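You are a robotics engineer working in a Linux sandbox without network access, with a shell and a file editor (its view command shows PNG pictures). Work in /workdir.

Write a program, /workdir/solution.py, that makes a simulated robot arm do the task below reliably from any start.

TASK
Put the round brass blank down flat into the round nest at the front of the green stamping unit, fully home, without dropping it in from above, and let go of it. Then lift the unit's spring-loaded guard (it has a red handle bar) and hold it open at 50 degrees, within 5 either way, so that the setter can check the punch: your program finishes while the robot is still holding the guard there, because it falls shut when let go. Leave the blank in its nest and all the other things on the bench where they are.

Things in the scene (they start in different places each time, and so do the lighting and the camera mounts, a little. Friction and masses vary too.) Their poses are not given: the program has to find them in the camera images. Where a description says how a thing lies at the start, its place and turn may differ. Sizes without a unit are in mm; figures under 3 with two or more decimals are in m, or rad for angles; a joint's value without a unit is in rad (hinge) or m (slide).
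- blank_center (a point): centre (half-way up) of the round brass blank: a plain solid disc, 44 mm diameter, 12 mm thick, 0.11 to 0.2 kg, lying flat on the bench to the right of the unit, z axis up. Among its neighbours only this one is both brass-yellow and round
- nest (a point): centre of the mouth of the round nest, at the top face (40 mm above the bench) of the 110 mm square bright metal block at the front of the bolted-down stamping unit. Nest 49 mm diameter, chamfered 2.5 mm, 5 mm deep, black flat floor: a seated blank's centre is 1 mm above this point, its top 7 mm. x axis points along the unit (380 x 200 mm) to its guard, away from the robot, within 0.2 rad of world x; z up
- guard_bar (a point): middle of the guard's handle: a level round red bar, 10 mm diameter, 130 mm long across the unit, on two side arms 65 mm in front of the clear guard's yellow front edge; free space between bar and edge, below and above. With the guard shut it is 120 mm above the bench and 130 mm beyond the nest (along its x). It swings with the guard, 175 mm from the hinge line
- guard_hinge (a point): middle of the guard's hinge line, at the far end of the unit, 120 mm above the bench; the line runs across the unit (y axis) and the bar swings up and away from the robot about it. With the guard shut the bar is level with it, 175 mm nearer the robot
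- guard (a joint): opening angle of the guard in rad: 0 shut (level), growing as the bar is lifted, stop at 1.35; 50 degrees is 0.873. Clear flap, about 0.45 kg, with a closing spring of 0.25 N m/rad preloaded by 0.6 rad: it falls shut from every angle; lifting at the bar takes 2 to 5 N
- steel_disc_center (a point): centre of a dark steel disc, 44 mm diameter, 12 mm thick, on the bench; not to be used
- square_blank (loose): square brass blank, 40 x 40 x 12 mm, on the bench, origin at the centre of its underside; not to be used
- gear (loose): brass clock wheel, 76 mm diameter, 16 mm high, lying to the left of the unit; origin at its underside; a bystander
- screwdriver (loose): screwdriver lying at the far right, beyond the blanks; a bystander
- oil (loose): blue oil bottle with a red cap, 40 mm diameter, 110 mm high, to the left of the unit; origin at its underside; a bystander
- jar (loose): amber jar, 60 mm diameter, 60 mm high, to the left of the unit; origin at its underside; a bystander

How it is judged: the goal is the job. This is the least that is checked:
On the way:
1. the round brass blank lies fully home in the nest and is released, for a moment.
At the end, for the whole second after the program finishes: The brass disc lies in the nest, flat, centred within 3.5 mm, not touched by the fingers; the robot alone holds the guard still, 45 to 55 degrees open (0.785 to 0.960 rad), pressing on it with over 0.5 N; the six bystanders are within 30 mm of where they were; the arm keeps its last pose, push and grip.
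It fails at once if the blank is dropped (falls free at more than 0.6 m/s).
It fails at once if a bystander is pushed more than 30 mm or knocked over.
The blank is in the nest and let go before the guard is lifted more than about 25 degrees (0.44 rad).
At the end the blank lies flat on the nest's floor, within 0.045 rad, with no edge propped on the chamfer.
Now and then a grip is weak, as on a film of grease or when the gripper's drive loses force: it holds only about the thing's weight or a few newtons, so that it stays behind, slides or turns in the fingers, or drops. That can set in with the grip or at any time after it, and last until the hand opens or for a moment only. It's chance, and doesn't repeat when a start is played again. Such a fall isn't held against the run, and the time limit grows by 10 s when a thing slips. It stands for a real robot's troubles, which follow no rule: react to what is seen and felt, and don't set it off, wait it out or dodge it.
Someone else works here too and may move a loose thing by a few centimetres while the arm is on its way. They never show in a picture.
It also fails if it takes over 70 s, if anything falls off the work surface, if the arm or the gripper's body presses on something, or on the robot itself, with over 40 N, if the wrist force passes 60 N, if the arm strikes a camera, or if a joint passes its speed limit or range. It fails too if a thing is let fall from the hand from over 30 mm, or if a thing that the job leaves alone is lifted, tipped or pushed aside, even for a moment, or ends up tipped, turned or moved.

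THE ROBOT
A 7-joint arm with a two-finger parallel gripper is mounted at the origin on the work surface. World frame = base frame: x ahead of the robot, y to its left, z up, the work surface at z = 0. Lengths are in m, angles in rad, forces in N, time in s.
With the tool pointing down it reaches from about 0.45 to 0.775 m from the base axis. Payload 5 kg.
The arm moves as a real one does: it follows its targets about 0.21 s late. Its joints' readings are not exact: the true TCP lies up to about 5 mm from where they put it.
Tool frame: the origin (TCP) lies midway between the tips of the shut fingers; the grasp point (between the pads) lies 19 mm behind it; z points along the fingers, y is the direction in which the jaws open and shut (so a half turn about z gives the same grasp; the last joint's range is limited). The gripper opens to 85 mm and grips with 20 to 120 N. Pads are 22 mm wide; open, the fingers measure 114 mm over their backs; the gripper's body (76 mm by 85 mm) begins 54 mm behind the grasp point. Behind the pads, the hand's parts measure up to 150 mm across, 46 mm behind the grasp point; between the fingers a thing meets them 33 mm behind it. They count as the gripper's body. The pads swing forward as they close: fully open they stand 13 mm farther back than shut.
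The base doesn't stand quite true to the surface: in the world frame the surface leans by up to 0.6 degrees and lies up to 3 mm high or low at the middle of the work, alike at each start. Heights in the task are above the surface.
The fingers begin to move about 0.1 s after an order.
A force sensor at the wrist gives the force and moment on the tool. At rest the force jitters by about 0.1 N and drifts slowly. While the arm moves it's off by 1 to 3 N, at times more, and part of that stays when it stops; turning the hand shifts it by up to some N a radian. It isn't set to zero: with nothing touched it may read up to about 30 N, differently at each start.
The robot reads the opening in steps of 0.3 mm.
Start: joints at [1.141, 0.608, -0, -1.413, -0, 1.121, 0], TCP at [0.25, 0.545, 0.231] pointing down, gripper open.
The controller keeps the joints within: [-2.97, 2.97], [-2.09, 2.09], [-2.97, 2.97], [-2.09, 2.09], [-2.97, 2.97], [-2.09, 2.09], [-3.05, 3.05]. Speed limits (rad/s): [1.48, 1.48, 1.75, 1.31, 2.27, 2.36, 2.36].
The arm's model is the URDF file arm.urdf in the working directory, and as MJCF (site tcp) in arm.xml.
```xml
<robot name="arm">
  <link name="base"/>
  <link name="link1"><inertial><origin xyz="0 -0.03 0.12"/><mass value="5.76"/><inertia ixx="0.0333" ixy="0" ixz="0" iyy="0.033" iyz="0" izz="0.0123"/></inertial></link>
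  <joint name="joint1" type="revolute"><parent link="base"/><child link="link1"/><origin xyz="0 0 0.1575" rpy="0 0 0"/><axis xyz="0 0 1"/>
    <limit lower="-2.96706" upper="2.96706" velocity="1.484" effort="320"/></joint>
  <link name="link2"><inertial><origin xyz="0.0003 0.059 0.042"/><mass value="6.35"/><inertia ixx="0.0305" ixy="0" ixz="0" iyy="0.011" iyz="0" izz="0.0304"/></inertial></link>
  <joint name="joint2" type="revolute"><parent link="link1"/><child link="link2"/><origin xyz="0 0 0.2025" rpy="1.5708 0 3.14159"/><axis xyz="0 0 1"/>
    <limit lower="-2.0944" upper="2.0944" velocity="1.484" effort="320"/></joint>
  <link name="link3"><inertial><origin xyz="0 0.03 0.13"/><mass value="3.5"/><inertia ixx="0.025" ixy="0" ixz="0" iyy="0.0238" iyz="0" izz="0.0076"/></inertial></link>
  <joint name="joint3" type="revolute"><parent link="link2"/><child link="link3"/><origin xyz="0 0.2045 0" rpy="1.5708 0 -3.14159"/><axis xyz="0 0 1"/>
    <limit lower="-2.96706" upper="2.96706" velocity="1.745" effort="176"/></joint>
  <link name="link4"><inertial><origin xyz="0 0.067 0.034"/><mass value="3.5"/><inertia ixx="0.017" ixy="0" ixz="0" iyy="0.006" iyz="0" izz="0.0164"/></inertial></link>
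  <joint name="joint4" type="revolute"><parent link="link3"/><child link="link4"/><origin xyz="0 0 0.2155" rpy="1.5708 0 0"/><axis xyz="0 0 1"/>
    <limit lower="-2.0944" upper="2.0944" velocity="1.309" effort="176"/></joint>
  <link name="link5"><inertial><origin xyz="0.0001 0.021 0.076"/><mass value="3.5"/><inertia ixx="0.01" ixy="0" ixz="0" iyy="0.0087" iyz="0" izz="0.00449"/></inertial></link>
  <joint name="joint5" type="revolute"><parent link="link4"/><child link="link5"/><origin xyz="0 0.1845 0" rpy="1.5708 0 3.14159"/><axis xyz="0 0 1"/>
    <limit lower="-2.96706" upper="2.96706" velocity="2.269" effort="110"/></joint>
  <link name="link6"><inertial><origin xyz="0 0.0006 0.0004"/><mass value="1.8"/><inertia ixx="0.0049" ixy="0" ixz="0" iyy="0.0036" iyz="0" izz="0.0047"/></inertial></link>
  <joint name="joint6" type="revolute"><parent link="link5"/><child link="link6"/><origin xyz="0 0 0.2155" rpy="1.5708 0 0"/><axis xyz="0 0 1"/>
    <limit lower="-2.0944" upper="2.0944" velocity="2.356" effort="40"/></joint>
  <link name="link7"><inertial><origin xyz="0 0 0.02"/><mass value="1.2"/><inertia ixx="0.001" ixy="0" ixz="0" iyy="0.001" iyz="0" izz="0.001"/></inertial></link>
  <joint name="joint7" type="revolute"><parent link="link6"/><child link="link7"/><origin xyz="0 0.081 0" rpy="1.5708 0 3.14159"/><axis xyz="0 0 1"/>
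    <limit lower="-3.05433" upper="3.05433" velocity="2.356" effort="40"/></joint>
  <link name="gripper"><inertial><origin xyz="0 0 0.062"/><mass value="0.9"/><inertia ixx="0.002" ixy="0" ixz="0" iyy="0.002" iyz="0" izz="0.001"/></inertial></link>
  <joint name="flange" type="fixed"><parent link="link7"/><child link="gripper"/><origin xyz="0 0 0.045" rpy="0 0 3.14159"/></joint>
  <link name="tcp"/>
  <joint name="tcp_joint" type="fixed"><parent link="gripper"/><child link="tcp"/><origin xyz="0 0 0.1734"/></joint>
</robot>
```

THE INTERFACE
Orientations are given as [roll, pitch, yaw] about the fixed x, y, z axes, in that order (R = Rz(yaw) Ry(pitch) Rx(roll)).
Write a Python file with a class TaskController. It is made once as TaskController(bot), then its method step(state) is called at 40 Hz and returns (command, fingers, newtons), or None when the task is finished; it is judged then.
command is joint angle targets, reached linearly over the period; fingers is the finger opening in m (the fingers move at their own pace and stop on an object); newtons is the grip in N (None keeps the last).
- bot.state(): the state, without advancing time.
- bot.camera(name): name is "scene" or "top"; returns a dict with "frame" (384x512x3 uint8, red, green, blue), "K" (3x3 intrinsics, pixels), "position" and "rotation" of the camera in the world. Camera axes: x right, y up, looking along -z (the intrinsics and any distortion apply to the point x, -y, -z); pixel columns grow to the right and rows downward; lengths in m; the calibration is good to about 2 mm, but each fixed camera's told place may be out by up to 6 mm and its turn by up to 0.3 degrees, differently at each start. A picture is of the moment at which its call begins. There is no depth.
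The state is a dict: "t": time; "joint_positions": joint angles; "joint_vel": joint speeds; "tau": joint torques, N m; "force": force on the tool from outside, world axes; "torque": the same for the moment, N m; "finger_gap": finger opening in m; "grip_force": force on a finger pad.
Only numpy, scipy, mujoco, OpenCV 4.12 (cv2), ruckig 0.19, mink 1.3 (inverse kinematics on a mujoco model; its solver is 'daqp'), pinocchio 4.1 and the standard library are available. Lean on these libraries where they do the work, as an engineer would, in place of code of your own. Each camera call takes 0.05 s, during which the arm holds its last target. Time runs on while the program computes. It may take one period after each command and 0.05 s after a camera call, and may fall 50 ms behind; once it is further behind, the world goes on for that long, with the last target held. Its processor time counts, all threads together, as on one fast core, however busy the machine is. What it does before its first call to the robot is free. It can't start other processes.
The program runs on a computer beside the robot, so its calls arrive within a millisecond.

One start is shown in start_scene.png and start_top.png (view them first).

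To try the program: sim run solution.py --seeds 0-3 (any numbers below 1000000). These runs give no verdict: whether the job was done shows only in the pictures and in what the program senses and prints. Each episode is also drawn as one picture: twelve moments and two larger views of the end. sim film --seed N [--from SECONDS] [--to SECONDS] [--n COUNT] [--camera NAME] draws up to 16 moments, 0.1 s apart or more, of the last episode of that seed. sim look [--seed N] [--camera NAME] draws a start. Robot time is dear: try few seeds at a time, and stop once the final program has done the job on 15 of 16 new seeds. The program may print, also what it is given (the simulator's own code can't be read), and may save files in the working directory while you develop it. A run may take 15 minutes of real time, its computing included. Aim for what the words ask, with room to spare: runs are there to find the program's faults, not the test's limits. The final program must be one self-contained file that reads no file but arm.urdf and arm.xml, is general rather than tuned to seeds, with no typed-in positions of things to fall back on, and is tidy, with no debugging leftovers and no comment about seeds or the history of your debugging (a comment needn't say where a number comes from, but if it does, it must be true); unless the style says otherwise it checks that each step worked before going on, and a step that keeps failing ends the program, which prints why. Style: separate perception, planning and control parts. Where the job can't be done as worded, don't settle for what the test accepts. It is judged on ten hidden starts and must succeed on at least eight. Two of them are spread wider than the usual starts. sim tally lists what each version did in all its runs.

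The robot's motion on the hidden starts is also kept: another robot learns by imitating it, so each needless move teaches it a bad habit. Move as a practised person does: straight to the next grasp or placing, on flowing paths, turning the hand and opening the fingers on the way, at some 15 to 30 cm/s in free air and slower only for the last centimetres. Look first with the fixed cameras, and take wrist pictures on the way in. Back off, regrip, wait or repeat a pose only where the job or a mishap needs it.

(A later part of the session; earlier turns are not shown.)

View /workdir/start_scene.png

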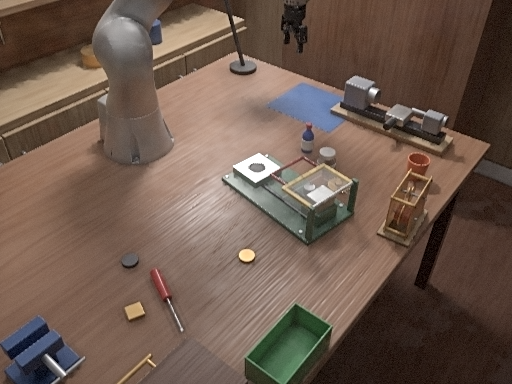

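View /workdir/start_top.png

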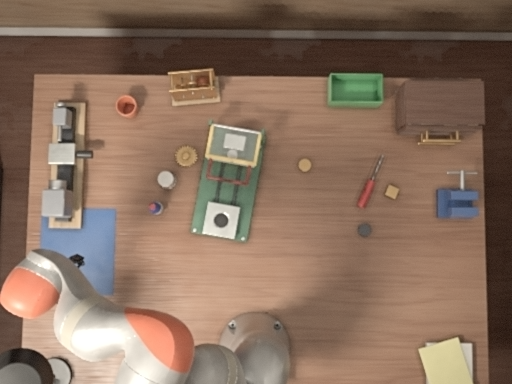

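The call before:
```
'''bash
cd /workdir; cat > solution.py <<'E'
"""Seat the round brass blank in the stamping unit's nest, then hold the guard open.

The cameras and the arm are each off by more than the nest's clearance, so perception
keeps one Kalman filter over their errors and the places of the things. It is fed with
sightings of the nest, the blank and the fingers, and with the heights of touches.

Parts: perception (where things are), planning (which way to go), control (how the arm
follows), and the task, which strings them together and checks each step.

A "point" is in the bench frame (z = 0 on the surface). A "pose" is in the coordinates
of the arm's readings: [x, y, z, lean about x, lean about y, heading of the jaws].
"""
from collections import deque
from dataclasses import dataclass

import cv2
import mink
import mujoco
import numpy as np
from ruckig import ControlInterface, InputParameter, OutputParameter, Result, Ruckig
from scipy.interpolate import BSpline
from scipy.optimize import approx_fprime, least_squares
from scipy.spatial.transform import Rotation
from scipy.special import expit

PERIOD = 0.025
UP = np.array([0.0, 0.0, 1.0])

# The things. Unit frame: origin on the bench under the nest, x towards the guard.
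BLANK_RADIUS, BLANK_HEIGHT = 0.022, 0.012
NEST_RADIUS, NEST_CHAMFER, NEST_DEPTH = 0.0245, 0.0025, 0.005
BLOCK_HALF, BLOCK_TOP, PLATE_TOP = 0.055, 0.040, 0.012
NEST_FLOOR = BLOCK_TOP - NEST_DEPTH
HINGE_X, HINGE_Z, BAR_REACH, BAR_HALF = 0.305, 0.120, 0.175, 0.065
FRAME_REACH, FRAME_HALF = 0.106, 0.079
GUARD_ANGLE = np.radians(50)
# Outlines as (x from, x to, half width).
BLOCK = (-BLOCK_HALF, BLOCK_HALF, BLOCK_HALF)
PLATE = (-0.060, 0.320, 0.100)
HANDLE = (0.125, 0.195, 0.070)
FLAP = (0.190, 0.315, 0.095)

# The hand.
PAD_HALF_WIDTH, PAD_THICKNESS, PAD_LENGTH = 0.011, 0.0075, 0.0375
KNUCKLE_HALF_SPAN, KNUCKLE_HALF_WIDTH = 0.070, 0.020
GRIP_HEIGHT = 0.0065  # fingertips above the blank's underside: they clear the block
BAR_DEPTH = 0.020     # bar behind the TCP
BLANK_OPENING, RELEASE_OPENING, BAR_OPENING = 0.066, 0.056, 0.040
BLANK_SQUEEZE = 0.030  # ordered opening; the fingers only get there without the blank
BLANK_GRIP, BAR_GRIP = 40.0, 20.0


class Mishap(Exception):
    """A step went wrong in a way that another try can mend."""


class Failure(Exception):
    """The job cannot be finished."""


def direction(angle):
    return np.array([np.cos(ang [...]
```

View /tmp/n.png

```text
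0 237 13 ms [459.29  92.01] -0.198 [ 526.02 -238.7    12.  ] True [0.   0.07] guard -1.4 turn 0 [18.74] 0.0 0.9 ('top', np.float64(0.02)) ('top', np.float64(0.36)) 0.0 1.1 ('scene', np.float64(0.03)) ('scene', np.float64(0.48)) ('scene', np.float64(0.03))
1 242 18 ms [420.23  43.26] 0.175 [ 509.81 -246.11   12.  ] True [0.   0.09] guard -1.2 turn 0 [56.37] 0.0 1.3 ('top', np.float64(0.39)) ('top', np.float64(0.05)) 0.0 1.2 ('scene', np.float64(0.03)) ('scene', np.float64(0.42)) ('scene', np.float64(0.03))
2 196 11 ms [447.21 133.45] -0.173 [ 538.16 -168.56   12.  ] True [0.02 0.02] guard -0.8 turn 0 [120.93] 0.0 1.0 ('top', np.float64(0.03)) ('top', np.float64(0.47)) 0.0 0.3 ('scene', np.float64(0.09)) ('scene', np.float64(0.09)) ('scene', np.float64(0.48))
3 190 14 ms [420.96  22.72] 0.033 [ 430.58 -305.99   12.  ] True [ 0.11 -0.01] guard -1.6 turn 0 [25.64] 0.0 0.3 ('top', np.float64(0.03)) ('top', np.float64(0.41)) 0.0 1.0 ('scene', np.float64(0.05)) ('scene', np.float64(0.21)) ('scene', np.float64(0.05)) ('scene', np.float64(0.21))
4 191 11 ms [454.58 105.34] -0.167 [ 359.67 -227.15   12.  ] True [-0.08  0.04] guard -1.5 turn 0 [244.86] 0.0 0.6 ('top', np.float64(0.07)) ('top', np.float64(0.35)) 0.0 1.4 ('scene', np.float64(0.08)) ('scene', np.float64(0.08)) ('scene', np.float64(0.48))
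5 216 12 ms [459.63 166.69] -0.091 [ 593.03 -267.79   12.  ] True [0.06 0.04] guard -1.7 turn 0 [26.94] 0.0 0.5 ('top', np.float64(0.45)) ('top', np.float64(0.06)) 0.0 1.1 ('scene', np.float64(0.03)) ('scene', np.float64(0.67)) ('scene', np.float64(0.03))
6 226 15 ms [419.08  71.74] -0.043 [ 519.55 -192.89   12.  ] True [0.02 0.03] guard -1.0 turn 0 [109.96] 0.0 0.6 ('top', np.float64(0.37)) ('top', np.float64(0.01)) 0.0 0.4 ('scene', np.float64(0.13)) ('scene', np.float64(0.56)) ('scene', np.float64(0.13))
7 222 20 ms [457.64  73.99] -0.107 [ 437.41 -294.22   12.  ] True [0.01 0.  ] guard -1.2 turn 0 [243.82] 0.0 0.8 ('top', np.float64(0.03)) ('top', np.float64(0.51)) ('top', np.float64(0.49)) 0.0 0.2 ('scene', np.float64(0.09)) ('scene', np.float64(0.48)) ('scene', np.float64(0.09)) ('scene', np.float64(0.48))
8 193 15 ms [441.33 115.24] 0.120 [ 444.31 -165.54   12.  ] True [0.1  0.05] guard -1.5 turn 0 [186.98] 0.0 1.5 ('top', np.float64(0.05)) ('top', np.float64(0.44)) 0.0 0.9 ('scene', np.float64(0.02)) ('scene', np.float64(0.22)) ('scene', np.float64(0.02)) ('scene', np.float64(0.22))
9 192 14 ms [426.69  54.49] 0.105 [ 407.81 -224.86   12.  ] True [-0.02  0.06] guard -1.3 turn 0 [19.54] 0.0 1.1 ('top', np.float64(0.04)) ('top', np.float64(0.36)) 0.0 0.5 ('scene', np.float64(0.47)) ('scene', np.float64(0.09)) ('scene', np.float64(0.47)) ('scene', np.float64(0.09))
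10 193 12 ms [479.46 101.17] -0.141 [ 623.12 -289.34   12.  ] True [-0.01  0.05] guard -1.2 turn 0 [56.17] 0.0 0.9 ('top', np.float64(0.41)) ('top', np.float64(0.01)) 0.0 1.0 ('scene', np.float64(0.01)) ('scene', np.float64(0.35)) ('scene', np.float64(0.45)) ('scene', np.float64(0.01))
11 232 12 ms [397.21 129.39] -0.182 [ 384.89 -466.73   12.  ] True [0.01 0.03] guard -1.9 turn 0 [431.04] 0.0 0.8 ('top', np.float64(0.44)) ('top', np.float64(0.05)) 0.0 0.7 ('scene', np.float64(0.05)) ('scene', np.float64(0.52)) ('scene', np.float64(0.05))
12 204 14 ms [379.41 216.39] -0.120 [ 452.05 -295.09   12.  ] True [0.05 0.02] guard -1.1 turn 0 [44.64] 0.0 1.6 ('top', np.float64(0.4)) ('top', np.float64(0.03)) 0.0 0.4 ('scene', np.float64(0.52)) ('scene', np.float64(0.11)) ('scene', np.float64(0.52)) ('scene', np.float64(0.11))
13 195 12 ms [453.2  170.05] -0.103 [ 458.22 -264.5    12.  ] True [ 0.02 -0.04] guard -1.4 turn 0 [292.43] 0.0 1.5 ('top', np.float64(0.4)) ('top', np.float64(0.04)) 0.0 0.6 ('scene', np.float64(0.07)) ('scene', np.float64(0.64)) ('scene', np.float64(0.07))
14 210 14 ms [422.3  117.33] 0.154 [ 615.52 -337.7    12.  ] True [-0.05  0.02] guard -0.8 turn 0 [325.4] 0.0 0.8 ('top', np.float64(0.46)) ('top', np.float64(0.03)) 0.0 0.8 ('scene', np.float64(0.04)) ('scene', np.float64(0.2)) ('scene', np.float64(0.04))
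15 202 16 ms [445.85 215.81] -0.174 [ 539.44 -159.25   12.  ] True [-0.    0.01] guard -1.0 turn 0 [190.62] 0.0 0.3 ('top', np.float64(0.01)) ('top', np.float64(0.37)) 0.0 0.3 ('scene', np.float64(0.09)) ('scene', np.float64(0.34)) ('scene', np.float64(0.09))
16 242 14 ms [439.41  80.9 ] -0.048 [ 463.74 -315.57   12.  ] True [0.1  0.06] guard -1.2 turn 0 [21.78] 0.0 1.7 ('top', np.float64(0.37)) ('top', np.float64(0.01)) 0.0 1.4 ('scene', np.float64(0.02)) ('scene', np.float64(0.02)) ('scene', np.float64(0.53))
Traceback (most recent call last):
  File "/workdir/offline.py", line 18, in <module>
    d=load(i);P=S.Perception(Bot(d));LOG.clear();t=time.process_time();P.survey();t=time.process_time()-t
                                                                       ~~~~~~~~^^
  File "/workdir/solution.py", line 567, in survey
    raise Failure("no round brass blank is to be seen to the right of the unit")
solution.Failure: no round brass blank is to be seen to the right of the unit
```

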